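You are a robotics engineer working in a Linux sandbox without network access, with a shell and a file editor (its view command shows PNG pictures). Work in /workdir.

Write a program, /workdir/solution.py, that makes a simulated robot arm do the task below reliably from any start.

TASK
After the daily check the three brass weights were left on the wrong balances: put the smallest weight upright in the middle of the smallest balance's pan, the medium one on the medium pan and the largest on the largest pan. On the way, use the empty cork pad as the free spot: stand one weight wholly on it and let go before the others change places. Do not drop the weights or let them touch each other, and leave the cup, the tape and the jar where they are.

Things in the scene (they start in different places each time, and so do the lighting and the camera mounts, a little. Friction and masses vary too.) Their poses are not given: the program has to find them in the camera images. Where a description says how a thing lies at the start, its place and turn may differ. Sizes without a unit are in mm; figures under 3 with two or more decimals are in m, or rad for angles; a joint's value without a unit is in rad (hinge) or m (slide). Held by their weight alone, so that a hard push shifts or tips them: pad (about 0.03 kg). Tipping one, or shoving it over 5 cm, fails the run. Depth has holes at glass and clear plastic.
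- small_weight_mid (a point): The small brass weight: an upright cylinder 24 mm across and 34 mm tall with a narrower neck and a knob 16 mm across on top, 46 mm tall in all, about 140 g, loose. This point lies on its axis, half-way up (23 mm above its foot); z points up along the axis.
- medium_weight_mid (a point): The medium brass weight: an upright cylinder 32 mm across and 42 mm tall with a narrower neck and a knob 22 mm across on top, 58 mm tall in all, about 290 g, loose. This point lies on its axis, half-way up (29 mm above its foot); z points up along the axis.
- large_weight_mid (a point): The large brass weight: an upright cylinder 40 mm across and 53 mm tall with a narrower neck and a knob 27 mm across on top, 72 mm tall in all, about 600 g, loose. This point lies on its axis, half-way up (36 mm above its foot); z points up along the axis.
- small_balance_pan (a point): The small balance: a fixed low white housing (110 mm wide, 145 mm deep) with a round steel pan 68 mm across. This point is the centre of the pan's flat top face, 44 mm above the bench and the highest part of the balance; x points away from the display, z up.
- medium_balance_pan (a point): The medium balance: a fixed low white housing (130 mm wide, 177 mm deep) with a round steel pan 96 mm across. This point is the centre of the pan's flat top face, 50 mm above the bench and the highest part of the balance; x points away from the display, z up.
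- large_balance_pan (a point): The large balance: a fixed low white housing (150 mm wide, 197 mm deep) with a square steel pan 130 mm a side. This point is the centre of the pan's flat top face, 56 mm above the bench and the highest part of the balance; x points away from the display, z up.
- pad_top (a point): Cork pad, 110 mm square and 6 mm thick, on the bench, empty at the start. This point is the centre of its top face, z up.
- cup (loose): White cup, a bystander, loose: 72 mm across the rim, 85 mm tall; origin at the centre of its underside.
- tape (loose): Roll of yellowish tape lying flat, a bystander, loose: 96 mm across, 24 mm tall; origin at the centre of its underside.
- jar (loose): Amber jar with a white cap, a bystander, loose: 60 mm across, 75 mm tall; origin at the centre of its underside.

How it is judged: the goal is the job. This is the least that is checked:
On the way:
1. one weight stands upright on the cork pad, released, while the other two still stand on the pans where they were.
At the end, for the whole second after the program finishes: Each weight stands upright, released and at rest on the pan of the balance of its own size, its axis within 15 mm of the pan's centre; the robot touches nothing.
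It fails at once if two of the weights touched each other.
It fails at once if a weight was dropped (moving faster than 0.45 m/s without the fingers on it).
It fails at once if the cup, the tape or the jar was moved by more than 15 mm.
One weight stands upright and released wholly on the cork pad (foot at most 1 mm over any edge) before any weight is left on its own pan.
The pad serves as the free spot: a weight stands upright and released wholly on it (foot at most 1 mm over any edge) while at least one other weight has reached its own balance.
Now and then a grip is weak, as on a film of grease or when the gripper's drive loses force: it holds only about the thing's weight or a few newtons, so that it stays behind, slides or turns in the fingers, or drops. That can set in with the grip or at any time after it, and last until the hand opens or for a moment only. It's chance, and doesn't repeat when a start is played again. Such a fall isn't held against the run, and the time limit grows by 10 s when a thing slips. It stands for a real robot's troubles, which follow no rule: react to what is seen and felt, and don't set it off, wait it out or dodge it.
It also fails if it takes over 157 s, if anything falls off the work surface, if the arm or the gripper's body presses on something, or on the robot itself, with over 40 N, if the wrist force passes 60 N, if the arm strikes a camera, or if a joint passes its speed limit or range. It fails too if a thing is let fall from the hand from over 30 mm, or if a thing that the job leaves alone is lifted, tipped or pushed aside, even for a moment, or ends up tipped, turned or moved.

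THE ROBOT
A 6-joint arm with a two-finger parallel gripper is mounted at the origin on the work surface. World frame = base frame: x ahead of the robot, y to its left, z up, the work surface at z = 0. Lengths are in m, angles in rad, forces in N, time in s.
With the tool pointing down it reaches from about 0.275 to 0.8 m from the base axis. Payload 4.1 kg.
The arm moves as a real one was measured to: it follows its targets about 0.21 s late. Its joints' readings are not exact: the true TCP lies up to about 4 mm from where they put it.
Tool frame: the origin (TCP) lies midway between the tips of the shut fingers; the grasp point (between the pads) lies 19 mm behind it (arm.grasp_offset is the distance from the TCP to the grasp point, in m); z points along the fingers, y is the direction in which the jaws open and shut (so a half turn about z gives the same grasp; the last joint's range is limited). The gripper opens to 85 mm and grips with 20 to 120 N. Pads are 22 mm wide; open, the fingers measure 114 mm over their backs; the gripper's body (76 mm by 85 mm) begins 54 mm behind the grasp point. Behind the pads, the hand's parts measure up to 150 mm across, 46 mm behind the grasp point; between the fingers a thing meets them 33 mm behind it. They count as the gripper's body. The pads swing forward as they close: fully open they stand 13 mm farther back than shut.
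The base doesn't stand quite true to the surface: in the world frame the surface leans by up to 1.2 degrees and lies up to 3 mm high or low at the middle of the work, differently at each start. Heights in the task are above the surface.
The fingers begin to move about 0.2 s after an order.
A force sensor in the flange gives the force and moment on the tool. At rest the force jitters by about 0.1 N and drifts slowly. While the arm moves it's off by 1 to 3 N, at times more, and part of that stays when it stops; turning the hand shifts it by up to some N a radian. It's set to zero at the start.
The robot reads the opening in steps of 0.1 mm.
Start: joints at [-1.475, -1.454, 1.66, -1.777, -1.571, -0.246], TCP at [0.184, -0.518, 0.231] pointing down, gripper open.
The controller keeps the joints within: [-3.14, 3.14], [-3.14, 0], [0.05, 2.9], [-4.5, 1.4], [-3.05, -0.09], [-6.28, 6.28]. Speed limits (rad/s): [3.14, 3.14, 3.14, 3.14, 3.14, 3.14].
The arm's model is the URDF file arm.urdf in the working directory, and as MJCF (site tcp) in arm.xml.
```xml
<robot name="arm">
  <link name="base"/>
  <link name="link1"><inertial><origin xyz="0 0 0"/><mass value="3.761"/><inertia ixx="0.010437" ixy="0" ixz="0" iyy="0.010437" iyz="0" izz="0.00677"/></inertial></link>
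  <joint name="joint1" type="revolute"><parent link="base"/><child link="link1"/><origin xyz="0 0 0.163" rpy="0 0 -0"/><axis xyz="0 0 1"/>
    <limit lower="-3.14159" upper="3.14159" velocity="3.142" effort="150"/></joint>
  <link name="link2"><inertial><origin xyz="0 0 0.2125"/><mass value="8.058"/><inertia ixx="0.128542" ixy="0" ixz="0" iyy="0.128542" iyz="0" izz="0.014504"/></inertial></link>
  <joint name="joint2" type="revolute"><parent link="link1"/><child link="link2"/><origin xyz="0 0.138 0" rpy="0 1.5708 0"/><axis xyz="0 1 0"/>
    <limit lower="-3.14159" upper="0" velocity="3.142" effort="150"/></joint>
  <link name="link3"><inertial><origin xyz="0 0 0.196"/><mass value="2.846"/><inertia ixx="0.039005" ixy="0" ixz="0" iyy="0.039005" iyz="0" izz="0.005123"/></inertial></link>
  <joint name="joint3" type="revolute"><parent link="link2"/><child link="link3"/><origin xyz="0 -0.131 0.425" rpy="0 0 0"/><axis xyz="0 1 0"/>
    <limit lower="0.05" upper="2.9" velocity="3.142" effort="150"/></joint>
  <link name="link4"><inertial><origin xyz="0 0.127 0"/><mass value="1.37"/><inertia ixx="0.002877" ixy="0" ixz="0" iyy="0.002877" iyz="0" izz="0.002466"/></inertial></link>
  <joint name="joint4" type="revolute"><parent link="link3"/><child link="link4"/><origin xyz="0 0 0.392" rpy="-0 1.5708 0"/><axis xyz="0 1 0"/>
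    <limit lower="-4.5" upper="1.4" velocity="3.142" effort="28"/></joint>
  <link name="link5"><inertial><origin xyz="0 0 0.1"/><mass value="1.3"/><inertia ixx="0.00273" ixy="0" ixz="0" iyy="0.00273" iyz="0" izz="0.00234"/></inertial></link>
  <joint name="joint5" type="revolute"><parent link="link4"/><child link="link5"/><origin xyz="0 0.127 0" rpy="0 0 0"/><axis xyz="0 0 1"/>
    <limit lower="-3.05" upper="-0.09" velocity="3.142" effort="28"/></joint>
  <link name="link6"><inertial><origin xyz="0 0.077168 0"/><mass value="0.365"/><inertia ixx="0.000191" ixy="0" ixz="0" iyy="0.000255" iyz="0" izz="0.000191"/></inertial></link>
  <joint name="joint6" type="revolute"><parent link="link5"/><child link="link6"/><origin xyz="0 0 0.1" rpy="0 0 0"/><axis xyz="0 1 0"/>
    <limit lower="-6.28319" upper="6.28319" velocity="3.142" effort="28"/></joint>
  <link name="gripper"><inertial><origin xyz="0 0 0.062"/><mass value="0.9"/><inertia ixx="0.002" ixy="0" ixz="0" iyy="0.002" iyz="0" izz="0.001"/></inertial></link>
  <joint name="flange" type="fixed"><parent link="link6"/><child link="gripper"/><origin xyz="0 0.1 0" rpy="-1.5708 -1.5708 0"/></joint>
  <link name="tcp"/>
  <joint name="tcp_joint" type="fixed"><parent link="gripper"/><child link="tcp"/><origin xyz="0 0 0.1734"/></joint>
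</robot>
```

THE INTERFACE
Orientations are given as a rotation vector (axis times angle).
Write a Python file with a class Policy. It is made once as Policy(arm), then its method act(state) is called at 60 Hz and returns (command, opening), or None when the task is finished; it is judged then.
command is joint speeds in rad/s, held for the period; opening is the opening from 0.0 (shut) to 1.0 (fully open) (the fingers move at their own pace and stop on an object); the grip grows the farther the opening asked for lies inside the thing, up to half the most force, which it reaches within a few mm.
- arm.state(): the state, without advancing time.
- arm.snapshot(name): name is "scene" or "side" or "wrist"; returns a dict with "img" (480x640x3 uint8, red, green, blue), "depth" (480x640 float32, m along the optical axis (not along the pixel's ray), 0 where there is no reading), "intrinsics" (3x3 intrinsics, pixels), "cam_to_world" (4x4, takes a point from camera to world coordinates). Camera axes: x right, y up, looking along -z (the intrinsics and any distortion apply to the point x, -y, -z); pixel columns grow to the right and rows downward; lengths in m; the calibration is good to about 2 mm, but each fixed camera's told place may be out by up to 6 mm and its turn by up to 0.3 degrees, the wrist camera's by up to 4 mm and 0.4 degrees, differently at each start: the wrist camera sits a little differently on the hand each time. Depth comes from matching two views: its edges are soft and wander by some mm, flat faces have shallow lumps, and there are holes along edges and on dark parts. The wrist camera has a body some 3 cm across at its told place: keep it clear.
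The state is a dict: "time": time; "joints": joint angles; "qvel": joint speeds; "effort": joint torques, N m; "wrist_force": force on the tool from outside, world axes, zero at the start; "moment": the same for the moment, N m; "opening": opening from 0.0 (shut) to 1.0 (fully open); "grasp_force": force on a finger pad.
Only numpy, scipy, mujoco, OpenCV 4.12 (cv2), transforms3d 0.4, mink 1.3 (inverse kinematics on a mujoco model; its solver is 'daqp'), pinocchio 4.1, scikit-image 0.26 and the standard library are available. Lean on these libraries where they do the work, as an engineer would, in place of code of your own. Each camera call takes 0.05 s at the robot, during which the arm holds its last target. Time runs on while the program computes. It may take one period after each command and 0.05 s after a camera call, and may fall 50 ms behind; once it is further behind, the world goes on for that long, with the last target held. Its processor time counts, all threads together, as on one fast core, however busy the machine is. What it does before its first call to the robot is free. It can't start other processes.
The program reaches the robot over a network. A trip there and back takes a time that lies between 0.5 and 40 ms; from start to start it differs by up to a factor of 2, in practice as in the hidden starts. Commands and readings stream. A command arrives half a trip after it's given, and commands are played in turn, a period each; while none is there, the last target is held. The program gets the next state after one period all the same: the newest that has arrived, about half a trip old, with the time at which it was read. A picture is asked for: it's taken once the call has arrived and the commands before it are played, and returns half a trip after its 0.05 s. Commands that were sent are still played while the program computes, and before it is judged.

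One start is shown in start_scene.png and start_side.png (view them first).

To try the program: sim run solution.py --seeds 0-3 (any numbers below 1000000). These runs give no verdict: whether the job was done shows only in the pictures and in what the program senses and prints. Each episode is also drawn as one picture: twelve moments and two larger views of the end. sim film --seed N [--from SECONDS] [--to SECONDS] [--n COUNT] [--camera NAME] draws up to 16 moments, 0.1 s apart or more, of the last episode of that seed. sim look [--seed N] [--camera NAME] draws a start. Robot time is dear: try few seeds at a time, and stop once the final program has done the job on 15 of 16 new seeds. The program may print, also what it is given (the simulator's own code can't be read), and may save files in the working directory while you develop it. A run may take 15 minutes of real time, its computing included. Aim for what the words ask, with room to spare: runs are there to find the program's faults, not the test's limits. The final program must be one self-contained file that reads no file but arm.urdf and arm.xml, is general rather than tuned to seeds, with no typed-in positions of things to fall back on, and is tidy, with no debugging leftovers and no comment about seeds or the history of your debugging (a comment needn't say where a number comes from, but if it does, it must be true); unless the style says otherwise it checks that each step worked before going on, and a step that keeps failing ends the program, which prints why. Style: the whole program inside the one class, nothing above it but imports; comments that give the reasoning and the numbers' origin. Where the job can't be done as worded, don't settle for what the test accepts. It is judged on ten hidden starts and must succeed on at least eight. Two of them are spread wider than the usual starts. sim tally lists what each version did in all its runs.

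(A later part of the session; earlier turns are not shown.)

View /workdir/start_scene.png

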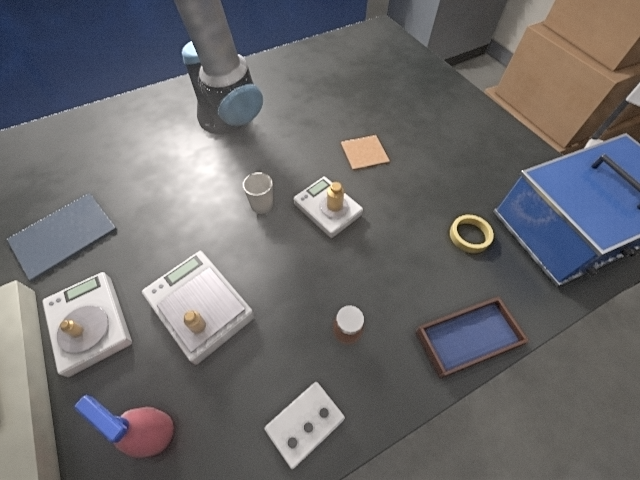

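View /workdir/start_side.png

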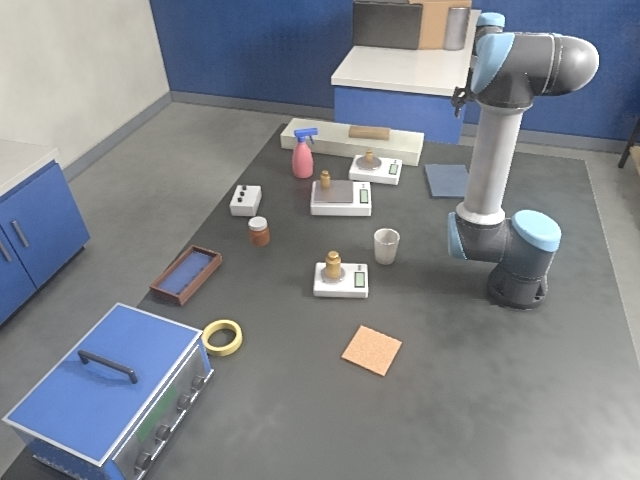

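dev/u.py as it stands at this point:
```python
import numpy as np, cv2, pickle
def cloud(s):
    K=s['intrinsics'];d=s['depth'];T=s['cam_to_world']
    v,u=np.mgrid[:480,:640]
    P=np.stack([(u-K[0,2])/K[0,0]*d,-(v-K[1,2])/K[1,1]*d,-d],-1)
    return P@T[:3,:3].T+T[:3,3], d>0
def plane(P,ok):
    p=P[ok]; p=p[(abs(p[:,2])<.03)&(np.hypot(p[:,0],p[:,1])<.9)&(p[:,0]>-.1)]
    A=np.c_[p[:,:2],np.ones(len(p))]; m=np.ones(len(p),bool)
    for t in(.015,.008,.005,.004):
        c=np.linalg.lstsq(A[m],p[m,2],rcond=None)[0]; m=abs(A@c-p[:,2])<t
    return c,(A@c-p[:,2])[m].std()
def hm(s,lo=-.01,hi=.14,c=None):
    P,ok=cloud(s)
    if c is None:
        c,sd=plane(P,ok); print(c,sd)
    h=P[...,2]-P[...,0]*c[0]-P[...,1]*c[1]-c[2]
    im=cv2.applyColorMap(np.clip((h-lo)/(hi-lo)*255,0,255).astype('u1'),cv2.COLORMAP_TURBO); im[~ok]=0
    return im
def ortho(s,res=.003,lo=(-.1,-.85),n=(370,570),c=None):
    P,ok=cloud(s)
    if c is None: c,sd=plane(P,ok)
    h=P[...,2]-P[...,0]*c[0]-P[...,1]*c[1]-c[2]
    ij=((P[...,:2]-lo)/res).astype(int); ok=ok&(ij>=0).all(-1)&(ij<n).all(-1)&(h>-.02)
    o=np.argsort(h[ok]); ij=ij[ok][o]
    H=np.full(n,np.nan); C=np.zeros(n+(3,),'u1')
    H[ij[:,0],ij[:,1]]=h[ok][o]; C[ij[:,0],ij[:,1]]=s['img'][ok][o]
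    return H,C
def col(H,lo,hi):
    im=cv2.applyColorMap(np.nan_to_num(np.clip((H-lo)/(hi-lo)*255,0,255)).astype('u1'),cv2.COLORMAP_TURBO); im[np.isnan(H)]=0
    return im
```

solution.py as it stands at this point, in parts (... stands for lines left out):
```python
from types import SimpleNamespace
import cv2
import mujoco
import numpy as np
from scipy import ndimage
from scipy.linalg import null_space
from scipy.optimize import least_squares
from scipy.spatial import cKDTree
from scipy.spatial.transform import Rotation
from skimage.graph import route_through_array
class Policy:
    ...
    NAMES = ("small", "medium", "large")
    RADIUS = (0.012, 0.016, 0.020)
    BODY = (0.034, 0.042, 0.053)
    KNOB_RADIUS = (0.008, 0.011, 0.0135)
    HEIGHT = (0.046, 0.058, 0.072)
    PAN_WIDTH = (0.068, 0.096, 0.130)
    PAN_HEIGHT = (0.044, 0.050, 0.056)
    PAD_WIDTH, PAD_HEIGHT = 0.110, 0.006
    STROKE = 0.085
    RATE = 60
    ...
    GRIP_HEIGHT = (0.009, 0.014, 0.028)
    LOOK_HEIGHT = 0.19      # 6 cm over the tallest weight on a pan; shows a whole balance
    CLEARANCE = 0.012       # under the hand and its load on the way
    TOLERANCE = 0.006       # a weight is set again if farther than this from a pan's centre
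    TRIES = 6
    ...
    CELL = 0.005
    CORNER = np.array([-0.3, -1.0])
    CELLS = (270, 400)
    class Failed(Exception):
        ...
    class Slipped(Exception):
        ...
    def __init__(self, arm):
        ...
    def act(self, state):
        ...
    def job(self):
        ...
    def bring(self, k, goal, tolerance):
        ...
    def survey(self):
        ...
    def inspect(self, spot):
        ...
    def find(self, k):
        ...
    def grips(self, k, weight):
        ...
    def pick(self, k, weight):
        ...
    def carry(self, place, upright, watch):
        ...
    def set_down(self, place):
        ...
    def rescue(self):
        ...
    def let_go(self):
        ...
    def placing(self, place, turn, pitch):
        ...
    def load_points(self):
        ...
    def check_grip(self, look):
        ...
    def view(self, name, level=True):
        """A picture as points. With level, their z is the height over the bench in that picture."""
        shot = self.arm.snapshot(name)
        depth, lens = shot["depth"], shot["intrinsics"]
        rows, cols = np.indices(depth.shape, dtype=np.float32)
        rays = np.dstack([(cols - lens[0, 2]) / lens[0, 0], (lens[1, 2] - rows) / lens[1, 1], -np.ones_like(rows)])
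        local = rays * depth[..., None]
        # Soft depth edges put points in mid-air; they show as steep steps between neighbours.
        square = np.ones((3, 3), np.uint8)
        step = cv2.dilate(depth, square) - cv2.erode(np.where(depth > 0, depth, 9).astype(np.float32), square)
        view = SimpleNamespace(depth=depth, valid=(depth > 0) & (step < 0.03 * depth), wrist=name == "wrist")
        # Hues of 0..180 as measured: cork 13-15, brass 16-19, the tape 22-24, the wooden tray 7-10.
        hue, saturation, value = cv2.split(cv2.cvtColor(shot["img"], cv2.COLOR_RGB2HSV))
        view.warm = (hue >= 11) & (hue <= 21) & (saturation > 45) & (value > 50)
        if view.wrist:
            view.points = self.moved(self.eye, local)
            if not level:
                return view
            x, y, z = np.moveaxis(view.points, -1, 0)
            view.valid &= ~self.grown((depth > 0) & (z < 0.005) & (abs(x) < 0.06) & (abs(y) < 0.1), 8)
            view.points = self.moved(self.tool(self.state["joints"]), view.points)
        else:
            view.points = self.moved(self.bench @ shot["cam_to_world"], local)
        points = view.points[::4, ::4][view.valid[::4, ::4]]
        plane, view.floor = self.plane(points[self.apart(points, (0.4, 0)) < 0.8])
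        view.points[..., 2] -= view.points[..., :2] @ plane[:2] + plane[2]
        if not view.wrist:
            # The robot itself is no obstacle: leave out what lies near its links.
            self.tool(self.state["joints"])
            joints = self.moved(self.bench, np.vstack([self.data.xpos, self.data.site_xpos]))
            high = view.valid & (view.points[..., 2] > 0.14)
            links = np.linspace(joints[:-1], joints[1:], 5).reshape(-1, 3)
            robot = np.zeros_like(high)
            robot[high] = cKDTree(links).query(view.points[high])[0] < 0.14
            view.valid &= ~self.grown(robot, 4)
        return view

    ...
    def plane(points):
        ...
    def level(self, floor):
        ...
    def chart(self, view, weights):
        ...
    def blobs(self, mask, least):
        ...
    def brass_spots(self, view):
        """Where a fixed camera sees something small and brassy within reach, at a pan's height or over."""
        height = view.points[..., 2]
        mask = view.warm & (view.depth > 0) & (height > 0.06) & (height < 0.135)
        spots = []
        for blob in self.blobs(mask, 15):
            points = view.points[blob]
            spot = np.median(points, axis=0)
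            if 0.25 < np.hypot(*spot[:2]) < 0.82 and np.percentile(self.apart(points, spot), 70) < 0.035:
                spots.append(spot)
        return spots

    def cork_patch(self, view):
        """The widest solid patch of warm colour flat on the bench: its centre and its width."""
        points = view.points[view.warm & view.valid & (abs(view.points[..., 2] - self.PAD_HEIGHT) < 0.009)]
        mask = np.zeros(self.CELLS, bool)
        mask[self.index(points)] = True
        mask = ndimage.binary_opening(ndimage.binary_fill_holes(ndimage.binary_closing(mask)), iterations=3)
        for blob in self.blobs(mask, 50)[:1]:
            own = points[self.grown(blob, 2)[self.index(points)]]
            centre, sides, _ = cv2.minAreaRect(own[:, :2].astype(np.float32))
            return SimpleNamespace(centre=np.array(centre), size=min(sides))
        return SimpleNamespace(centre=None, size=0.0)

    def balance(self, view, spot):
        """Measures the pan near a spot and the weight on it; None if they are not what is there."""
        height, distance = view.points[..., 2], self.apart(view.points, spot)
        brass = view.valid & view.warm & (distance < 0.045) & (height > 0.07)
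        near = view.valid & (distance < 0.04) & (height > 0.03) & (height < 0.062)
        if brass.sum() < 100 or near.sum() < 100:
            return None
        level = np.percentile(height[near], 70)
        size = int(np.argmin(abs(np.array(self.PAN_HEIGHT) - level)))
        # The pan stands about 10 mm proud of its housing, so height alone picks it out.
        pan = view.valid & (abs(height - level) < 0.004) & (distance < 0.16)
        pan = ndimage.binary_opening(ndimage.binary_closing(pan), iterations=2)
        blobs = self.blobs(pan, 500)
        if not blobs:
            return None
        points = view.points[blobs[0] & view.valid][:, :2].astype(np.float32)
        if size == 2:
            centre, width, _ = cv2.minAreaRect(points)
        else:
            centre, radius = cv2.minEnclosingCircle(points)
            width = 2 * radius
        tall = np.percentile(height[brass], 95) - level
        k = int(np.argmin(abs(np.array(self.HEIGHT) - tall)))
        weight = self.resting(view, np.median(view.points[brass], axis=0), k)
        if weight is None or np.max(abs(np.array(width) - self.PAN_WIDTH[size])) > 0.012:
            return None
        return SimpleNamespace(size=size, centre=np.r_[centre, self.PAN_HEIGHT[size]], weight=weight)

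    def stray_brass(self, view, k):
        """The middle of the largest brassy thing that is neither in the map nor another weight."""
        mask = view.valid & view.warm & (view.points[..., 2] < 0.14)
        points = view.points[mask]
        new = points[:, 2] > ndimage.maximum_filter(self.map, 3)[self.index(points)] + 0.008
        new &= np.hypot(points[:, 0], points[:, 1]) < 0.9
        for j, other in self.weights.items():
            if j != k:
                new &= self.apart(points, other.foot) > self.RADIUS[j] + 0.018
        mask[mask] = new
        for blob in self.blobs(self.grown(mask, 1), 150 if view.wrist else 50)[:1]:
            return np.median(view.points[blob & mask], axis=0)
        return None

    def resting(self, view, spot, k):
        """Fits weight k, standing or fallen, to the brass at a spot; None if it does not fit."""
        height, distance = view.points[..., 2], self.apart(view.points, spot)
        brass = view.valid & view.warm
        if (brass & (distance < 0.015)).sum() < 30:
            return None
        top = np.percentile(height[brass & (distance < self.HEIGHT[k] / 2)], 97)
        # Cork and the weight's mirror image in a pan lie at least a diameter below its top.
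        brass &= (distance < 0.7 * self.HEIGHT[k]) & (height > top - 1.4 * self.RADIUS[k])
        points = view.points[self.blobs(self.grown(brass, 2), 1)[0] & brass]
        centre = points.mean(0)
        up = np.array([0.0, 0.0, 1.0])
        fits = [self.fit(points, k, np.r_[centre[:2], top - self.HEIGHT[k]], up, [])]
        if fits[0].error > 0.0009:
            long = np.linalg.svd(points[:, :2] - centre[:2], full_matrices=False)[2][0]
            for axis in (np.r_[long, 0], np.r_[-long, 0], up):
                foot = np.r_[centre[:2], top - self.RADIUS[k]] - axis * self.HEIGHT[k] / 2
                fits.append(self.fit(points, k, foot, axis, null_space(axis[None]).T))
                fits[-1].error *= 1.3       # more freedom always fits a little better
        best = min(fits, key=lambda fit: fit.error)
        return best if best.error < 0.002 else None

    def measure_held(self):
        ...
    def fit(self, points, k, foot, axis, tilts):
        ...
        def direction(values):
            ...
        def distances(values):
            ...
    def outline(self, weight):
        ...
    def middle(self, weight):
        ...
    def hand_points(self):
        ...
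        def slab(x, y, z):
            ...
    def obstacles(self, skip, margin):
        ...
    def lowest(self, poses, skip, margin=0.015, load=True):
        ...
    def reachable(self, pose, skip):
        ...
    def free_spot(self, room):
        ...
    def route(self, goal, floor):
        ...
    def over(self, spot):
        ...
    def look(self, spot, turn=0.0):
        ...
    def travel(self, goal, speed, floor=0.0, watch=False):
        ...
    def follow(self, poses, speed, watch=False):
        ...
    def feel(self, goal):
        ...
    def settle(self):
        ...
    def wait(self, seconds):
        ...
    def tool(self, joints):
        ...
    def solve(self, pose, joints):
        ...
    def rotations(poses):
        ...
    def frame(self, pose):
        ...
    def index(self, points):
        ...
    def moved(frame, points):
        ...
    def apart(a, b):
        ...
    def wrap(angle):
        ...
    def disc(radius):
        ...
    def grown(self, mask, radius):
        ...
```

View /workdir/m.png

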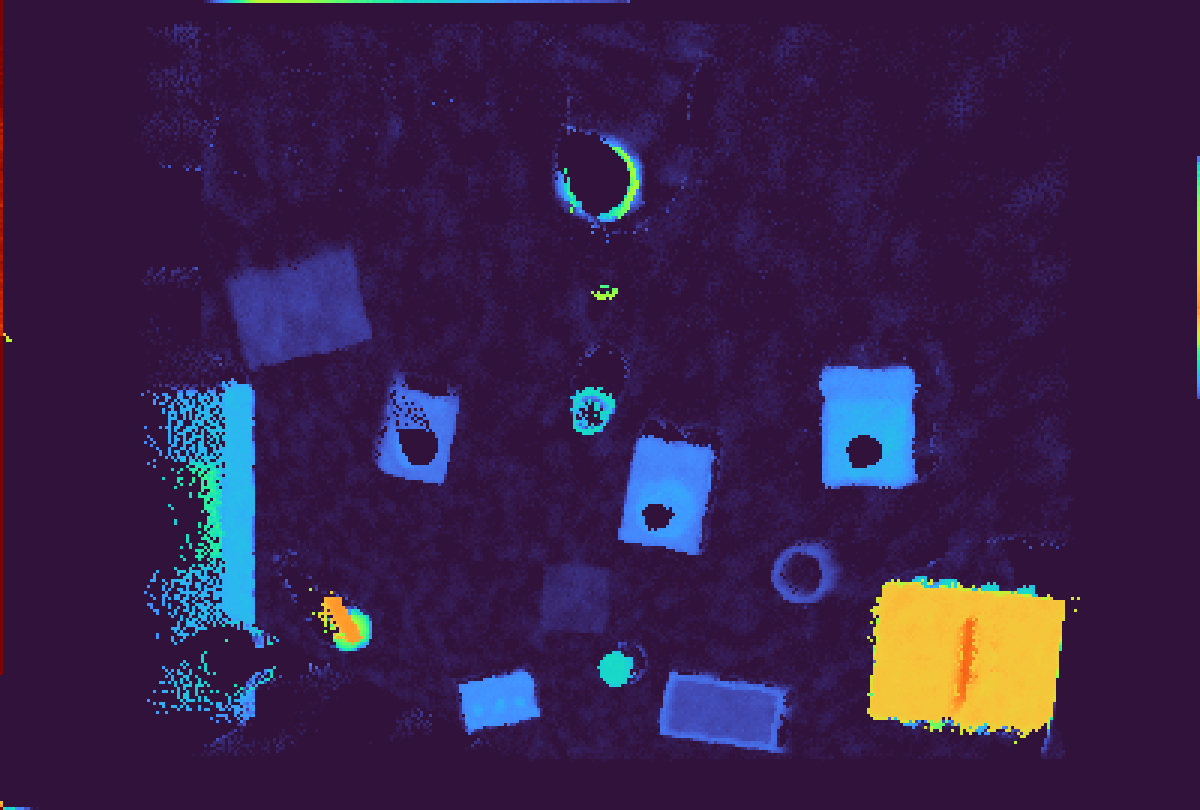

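```bash
cd /workdir; python3 - <<'E'
s=open('solution.py').read()
a=s.index("        height, distance = view.points[..., 2], self.apart(view.points, spot)\n        brass = view.valid & view.warm & (distance < 0.045)")
b=s.index("    def stray_brass")
s=s[:a]+'''        height = view.points[..., 2]
        brass = view.valid & view.warm & (self.apart(view.points, spot) < 0.045) & (height > 0.07)
        if brass.sum() < 100:
            return None
        points = view.points[brass]
        top = np.r_[np.median(points[:, :2], axis=0), np.percentile(points[:, 2], 95)]
        up = np.array([0.0, 0.0, 1.0])
        weight = min((self.fit(points, k, top - up * self.HEIGHT[k], up, []) for k in range(3)),
                     key=lambda fit: fit.error)
        size = int(np.argmin(abs(np.array(self.PAN_HEIGHT) - weight.foot[2])))
        # The pan stands about 10 mm proud of its housing, so height alone picks it out.
        distance = self.apart(view.points, weight.foot)
        pan = view.valid & (abs(height - self.PAN_HEIGHT[size]) < 0.004) & (distance < 1.3 * self.PAN_WIDTH[size])
        pan = ndimage.binary_opening(ndimage.binary_closing(pan), iterations=2)
        parts = [view.points[blob & view.valid] for blob in self.blobs(pan, 100)
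                 if distance[blob & view.valid].min() < self.RADIUS[weight.size] + 0.008]
        if weight.error > 0.002 or not parts:
            return None
        points = np.vstack(parts)[:, :2].astype(np.float32)
        if size == 2:
            centre, width, _ = cv2.minAreaRect(points)
        else:
            centre, radius = cv2.minEnclosingCircle(points)
            width = 2 * radius
        if np.max(abs(np.array(width) - self.PAN_WIDTH[size])) > 0.012:
            return None
        return SimpleNamespace(size=size, centre=np.r_[centre, self.PAN_HEIGHT[size]], weight=weight, width=width)

'''+s[b:]
s=s.replace("high = view.valid & (view.points[..., 2] > 0.14)","high = view.valid & (view.points[..., 2] > 0.1)")
open('solution.py','w').write(s)
E
python3 dev/off.py | grep -E "^(hi|lo|after)" | sed 's/namespace//g; s/array//g'
cat > dev/tail.py <<'E'

Base=Policy
import pickle, traceback
class Policy(Base):
    DROP=None
    def __init__(s,arm):
        class A:
            def snapshot(_,n):
                d=arm.snapshot(n)
                if s.key is None and n=='scene': s.key=int(d['cam_to_world'][0,3]*1e5); print('key',s.key)
                s.last=(n,d); return d
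        s.key=None; s.log=[]; s.snaps=[]; s.ev=[]; s.chg=[]; s.ncarry=0; s.dropt=None
        np.set_printoptions(precision=4,suppress=True,linewidth=200)
        super().__init__(A())
    def say(s,*a): print('%.1f'%s.state['time'],*a)
    def view(s,name,level=True):
        v=super().view(name,level)
        s.snaps.append(dict(s.last[1],name=name,level=level,state=dict(s.state),bench=s.bench.copy(),eye=s.eye.copy()))
        return v
    def act(s,st):
        try: r=super().act(st)
        except Exception: print(traceback.format_exc()); r=None
        if r is None:
            s.say('end; max depth change without alarm',np.max(s.chg or [0]).round(4))
            pickle.dump(dict(log=np.array(s.log),snaps=s.snaps,map=s.map,pans=s.pans,pad=s.pad),open(f'/workdir/data/run_{s.key}.pkl','wb')); return None
        s.log.append(np.r_[st['time'],s.tool(st['joints'])[:3,3],s.pose,st['wrist_force'],st['opening']*85,st['grasp_force'],s.opening,s.held is not None,st['joints']])
        return r
    def survey(s):
        yield from super().survey(); s.say('survey',{k:v.round(3).tolist() for k,v in s.pans.items()},s.pad,'eye',s.eye[:3,3])
    def bring(s,k,goal,tol):
        yield from super().bring(k,goal,tol); s.say('BROUGHT',k,'off mm %.1f'%(1e3*s.apart(s.weights[k].foot,goal)),'z %.1f'%(1e3*s.weights[k].foot[2]))
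    def find(s,k):
        w=yield from super().find(k)
        if w.axis[2]<.99 or s.VERB: s.say('found',k,w.foot,w.axis,round(w.error,5))
        return w
    VERB=False
    def check_grip(s,look):
        try: super().check_grip(look)
        except s.Slipped: s.say('slip at',s.pose,'gf',round(s.state['grasp_force'],1),'op',round(s.state['opening']*85,1)); s.VERB=True; raise
        if look:
            d=s.last[1]['depth'][s.held.pixels]; s.chg.append(np.percentile(abs(d-s.held.depth)[d>0],70))
    def measure_held(s):
        super().measure_held()
        if s.VERB: s.say('held',s.held.foot,s.held.axis,round(s.held.error,5),'low',s.load_points()[:,2].min().round(4),'gf',round(s.state['grasp_force'],1))
    def feel(s,goal):
        r=yield from super().feel(goal)
        if s.VERB or not r or not .002<s.pose[2]-goal[2]<.0055: s.say('feel',r,'left mm %.1f'%(1e3*(s.pose[2]-goal[2])),s.pose)
        return r
E
cat > dev/go.sh <<'E'
cd /workdir; cat solution.py dev/tail.py $2 > dev/logged.py; sim run dev/logged.py --seeds $1
E
time bash dev/go.sh 0-1
```

```text
hi (size=1, centre=([ 0.4258, -0.3416,  0.05  ]), weight=(size=0, foot=([ 0.4308, -0.3575,  0.05  ]), axis=([0., 0., 1.]), error=np.float64(0.0006633293029526312)), width=0.09904132783412933) 0.015 0.031
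lo (size=1, centre=([ 0.4259, -0.341 ,  0.05  ]), weight=(size=0, foot=([ 0.4297, -0.3586,  0.0499]), axis=([0., 0., 1.]), error=np.float64(0.0005523336746789801)), width=0.09925813972949982) 0.015 0.034
hi (size=0, centre=([ 0.5148, -0.1341,  0.044 ]), weight=(size=2, foot=([ 0.524 , -0.1273,  0.0443]), axis=([0., 0., 1.]), error=np.float64(0.000676242792448795)), width=0.06876076012849808) 0.015 0.027
lo (size=0, centre=([ 0.5158, -0.1346,  0.044 ]), weight=(size=2, foot=([ 0.5243, -0.1282,  0.0443]), axis=([0., 0., 1.]), error=np.float64(0.0005989818211532908)), width=0.06919189542531967) 0.015 0.028
hi (size=2, centre=([0.5763, 0.2582, 0.056 ]), weight=(size=1, foot=([0.6005, 0.2735, 0.056 ]), axis=([0., 0., 1.]), error=np.float64(0.0006096832965693625)), width=(0.1331012099981308, 0.13287906348705292)) 0.016 0.029
lo (size=2, centre=([0.5766, 0.2583, 0.056 ]), weight=(size=1, foot=([0.601 , 0.2726, 0.0561]), axis=([0., 0., 1.]), error=np.float64(0.0005763505822233366)), width=(0.1316652148962021, 0.13231243193149567)) 0.015 0.032
lo180 (size=2, centre=([0.5824, 0.2606, 0.056 ]), weight=(size=1, foot=([0.6062, 0.2759, 0.0562]), axis=([0., 0., 1.]), error=np.float64(0.0005810066101170694)), width=(0.1323738992214203, 0.1316344439983368)) 0.014 0.029
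after (size=2, centre=([0.5766, 0.2585, 0.056 ]), weight=(size=1, foot=([0.6011, 0.2721, 0.0561]), axis=([0., 0., 1.]), error=np.float64(0.0005935685921261398)), width=(0.13177178800106049, 0.1330552101135254)) 0.014 0.03
hi (size=2, centre=([ 0.4793, -0.4386,  0.056 ]), weight=(size=1, foot=([ 0.4604, -0.4336,  0.0562]), axis=([0., 0., 1.]), error=np.float64(0.0006224217594799821)), width=(0.1343989223241806, 0.13263744115829468)) 0.014 0.032
lo (size=2, centre=([ 0.4791, -0.4382,  0.056 ]), weight=(size=1, foot=([ 0.4605, -0.4332,  0.0563]), axis=([0., 0., 1.]), error=np.float64(0.0005645899632893232)), width=(0.13226358592510223, 0.13258975744247437)) 0.015 0.032
hi (size=1, centre=([ 0.6618, -0.238 ,  0.05  ]), weight=(size=0, foot=([ 0.6522, -0.2538,  0.0502]), axis=([0., 0., 1.]), error=np.float64(0.0006986018768382864)), width=0.09936371445655823) 0.015 0.031
lo (size=1, centre=([ 0.6619, -0.2384,  0.05  ]), weight=(size=0, foot=([ 0.6528, -0.2526,  0.05  ]), axis=([0., 0., 1.]), error=np.float64(0.0005827973189511781)), width=0.09816539287567139) 0.015 0.033
hi (size=0, centre=([0.373 , 0.4402, 0.044 ]), weight=(size=2, foot=([0.3692, 0.4455, 0.0444]), axis=([0., 0., 1.]), error=np.float64(0.0006248117279939268)), width=0.0697343498468399) 0.015 0.028
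lo (size=0, centre=([0.3734, 0.4402, 0.044 ]), weight=(size=2, foot=([0.3687, 0.4463, 0.0445]), axis=([0., 0., 1.]), error=np.float64(0.0005906218823887613)), width=0.06940635293722153) 0.015 0.03
lo180 (size=0, centre=([0.3678, 0.4354, 0.044 ]), weight=(size=2, foot=([0.3649, 0.4444, 0.0444]), axis=([0., 0., 1.]), error=np.float64(0.0006044207468559934)), width=0.0685386136174202) 0.015 0.031
after (size=0, centre=([0.3727, 0.4398, 0.044 ]), weight=(size=2, foot=([0.3696, 0.4456, 0.0444]), axis=([0., 0., 1.]), error=np.float64(0.0006541042829208433)), width=0.0694333165884018) 0.015 0.029
seed 0: ran (61.74 s, 0.92 s of it while the program computed)
  peaks (forces smoothed over 0.04 s; joint_speed as a share of its limit): {'wrist_N': 20.75, 'joint_speed': 0.47}
  printed:
    key 92229
    9.8 survey {1: [0.427, -0.345, 0.05], 0: [0.517, -0.133, 0.044], 2: [0.579, 0.261, 0.056]} [0.5192 0.0412 0.006 ] eye [ 0.0728  0.0037 -0.1426]
    20.6 BROUGHT 1 off mm 1.7 z 6.1
    33.7 BROUGHT 2 off mm 0.8 z 56.3
    46.6 BROUGHT 0 off mm 0.5 z 43.8
    60.4 BROUGHT 1 off mm 1.8 z 50.2
    Done: each weight was seen upright in the middle of its own pan.
    60.4 end; max depth change without alarm 0.001
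seed 1: ran (67.65 s, 1.15 s of it while the program computed)
  peaks (forces smoothed over 0.04 s; joint_speed as a share of its limit): {'wrist_N': 13.06, 'joint_speed': 0.47}
  printed:
    key 93686
    10.9 survey {0: [0.56, -0.372, 0.044], 2: [0.472, -0.051, 0.056], 1: [0.663, 0.164, 0.05]} [0.3835 0.4588 0.006 ] eye [ 0.0731  0.0075 -0.1426]
    25.3 BROUGHT 1 off mm 0.9 z 5.9
    39.1 BROUGHT 2 off mm 0.3 z 56.4
    53.1 BROUGHT 0 off mm 0.3 z 43.9
    66.3 BROUGHT 1 off mm 1.7 z 49.9
    Done: each weight was seen upright in the middle of its own pan.
    66.3 end; max depth change without alarm 0.001
seed 0 drawn, picture: /workdir/pics/film_10_0.png
seed 1 drawn, picture: /workdir/pics/film_10_1.png
2 run

real	1m19.841s
user	0m0.020s
sys	0m0.014s
```

View /workdir/pics/film_10_0.png

```bash
cd /workdir; cat > dev/plot.py <<'E'
import sys,pickle;sys.path[:0]=['dev']
from u import *
d=pickle.load(open(f'data/run_{sys.argv[1]}.pkl','rb'));L=d['log']
im=cv2.resize(col(d['map'],0,.15),None,fx=4,fy=4,interpolation=0)[300:1040,150:1450].copy()
for r in L[::2]:
    cv2.circle(im,(int((r[2]+1)*800-150),int((r[1]+.3)*800-300)),1,(255,255,255) if r[15] else (0,0,255),-1)
t0,t1=(float(sys.argv[2]),float(sys.argv[3])) if len(sys.argv)>2 else (0,L[-1,0])
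def tr(y,lo,hi,name):
    g=np.full((150,1300,3),255,'u1');p=np.c_[(L[:,0]-t0)/(t1-t0)*1300,150-(y-lo)/(hi-lo)*150].astype(np.int32)
    cv2.polylines(g,[p],False,(0,0,0));cv2.putText(g,f'{name} {lo}..{hi}',(5,15),0,.5,(0,0,255));g[-1]=128;return g
cv2.imwrite('m.png',np.vstack([im,tr(L[:,3],0,.25,'z'),tr(np.linalg.norm(np.gradient(L[:,1:4],axis=0),axis=1)/np.maximum(np.gradient(L[:,0]),1e-3),0,.5,'v'),tr(L[:,11],-15,20,'Fz'),tr(L[:,13],0,70,'gf')]))
E
python3 dev/plot.py 92229
```

View /workdir/m.png

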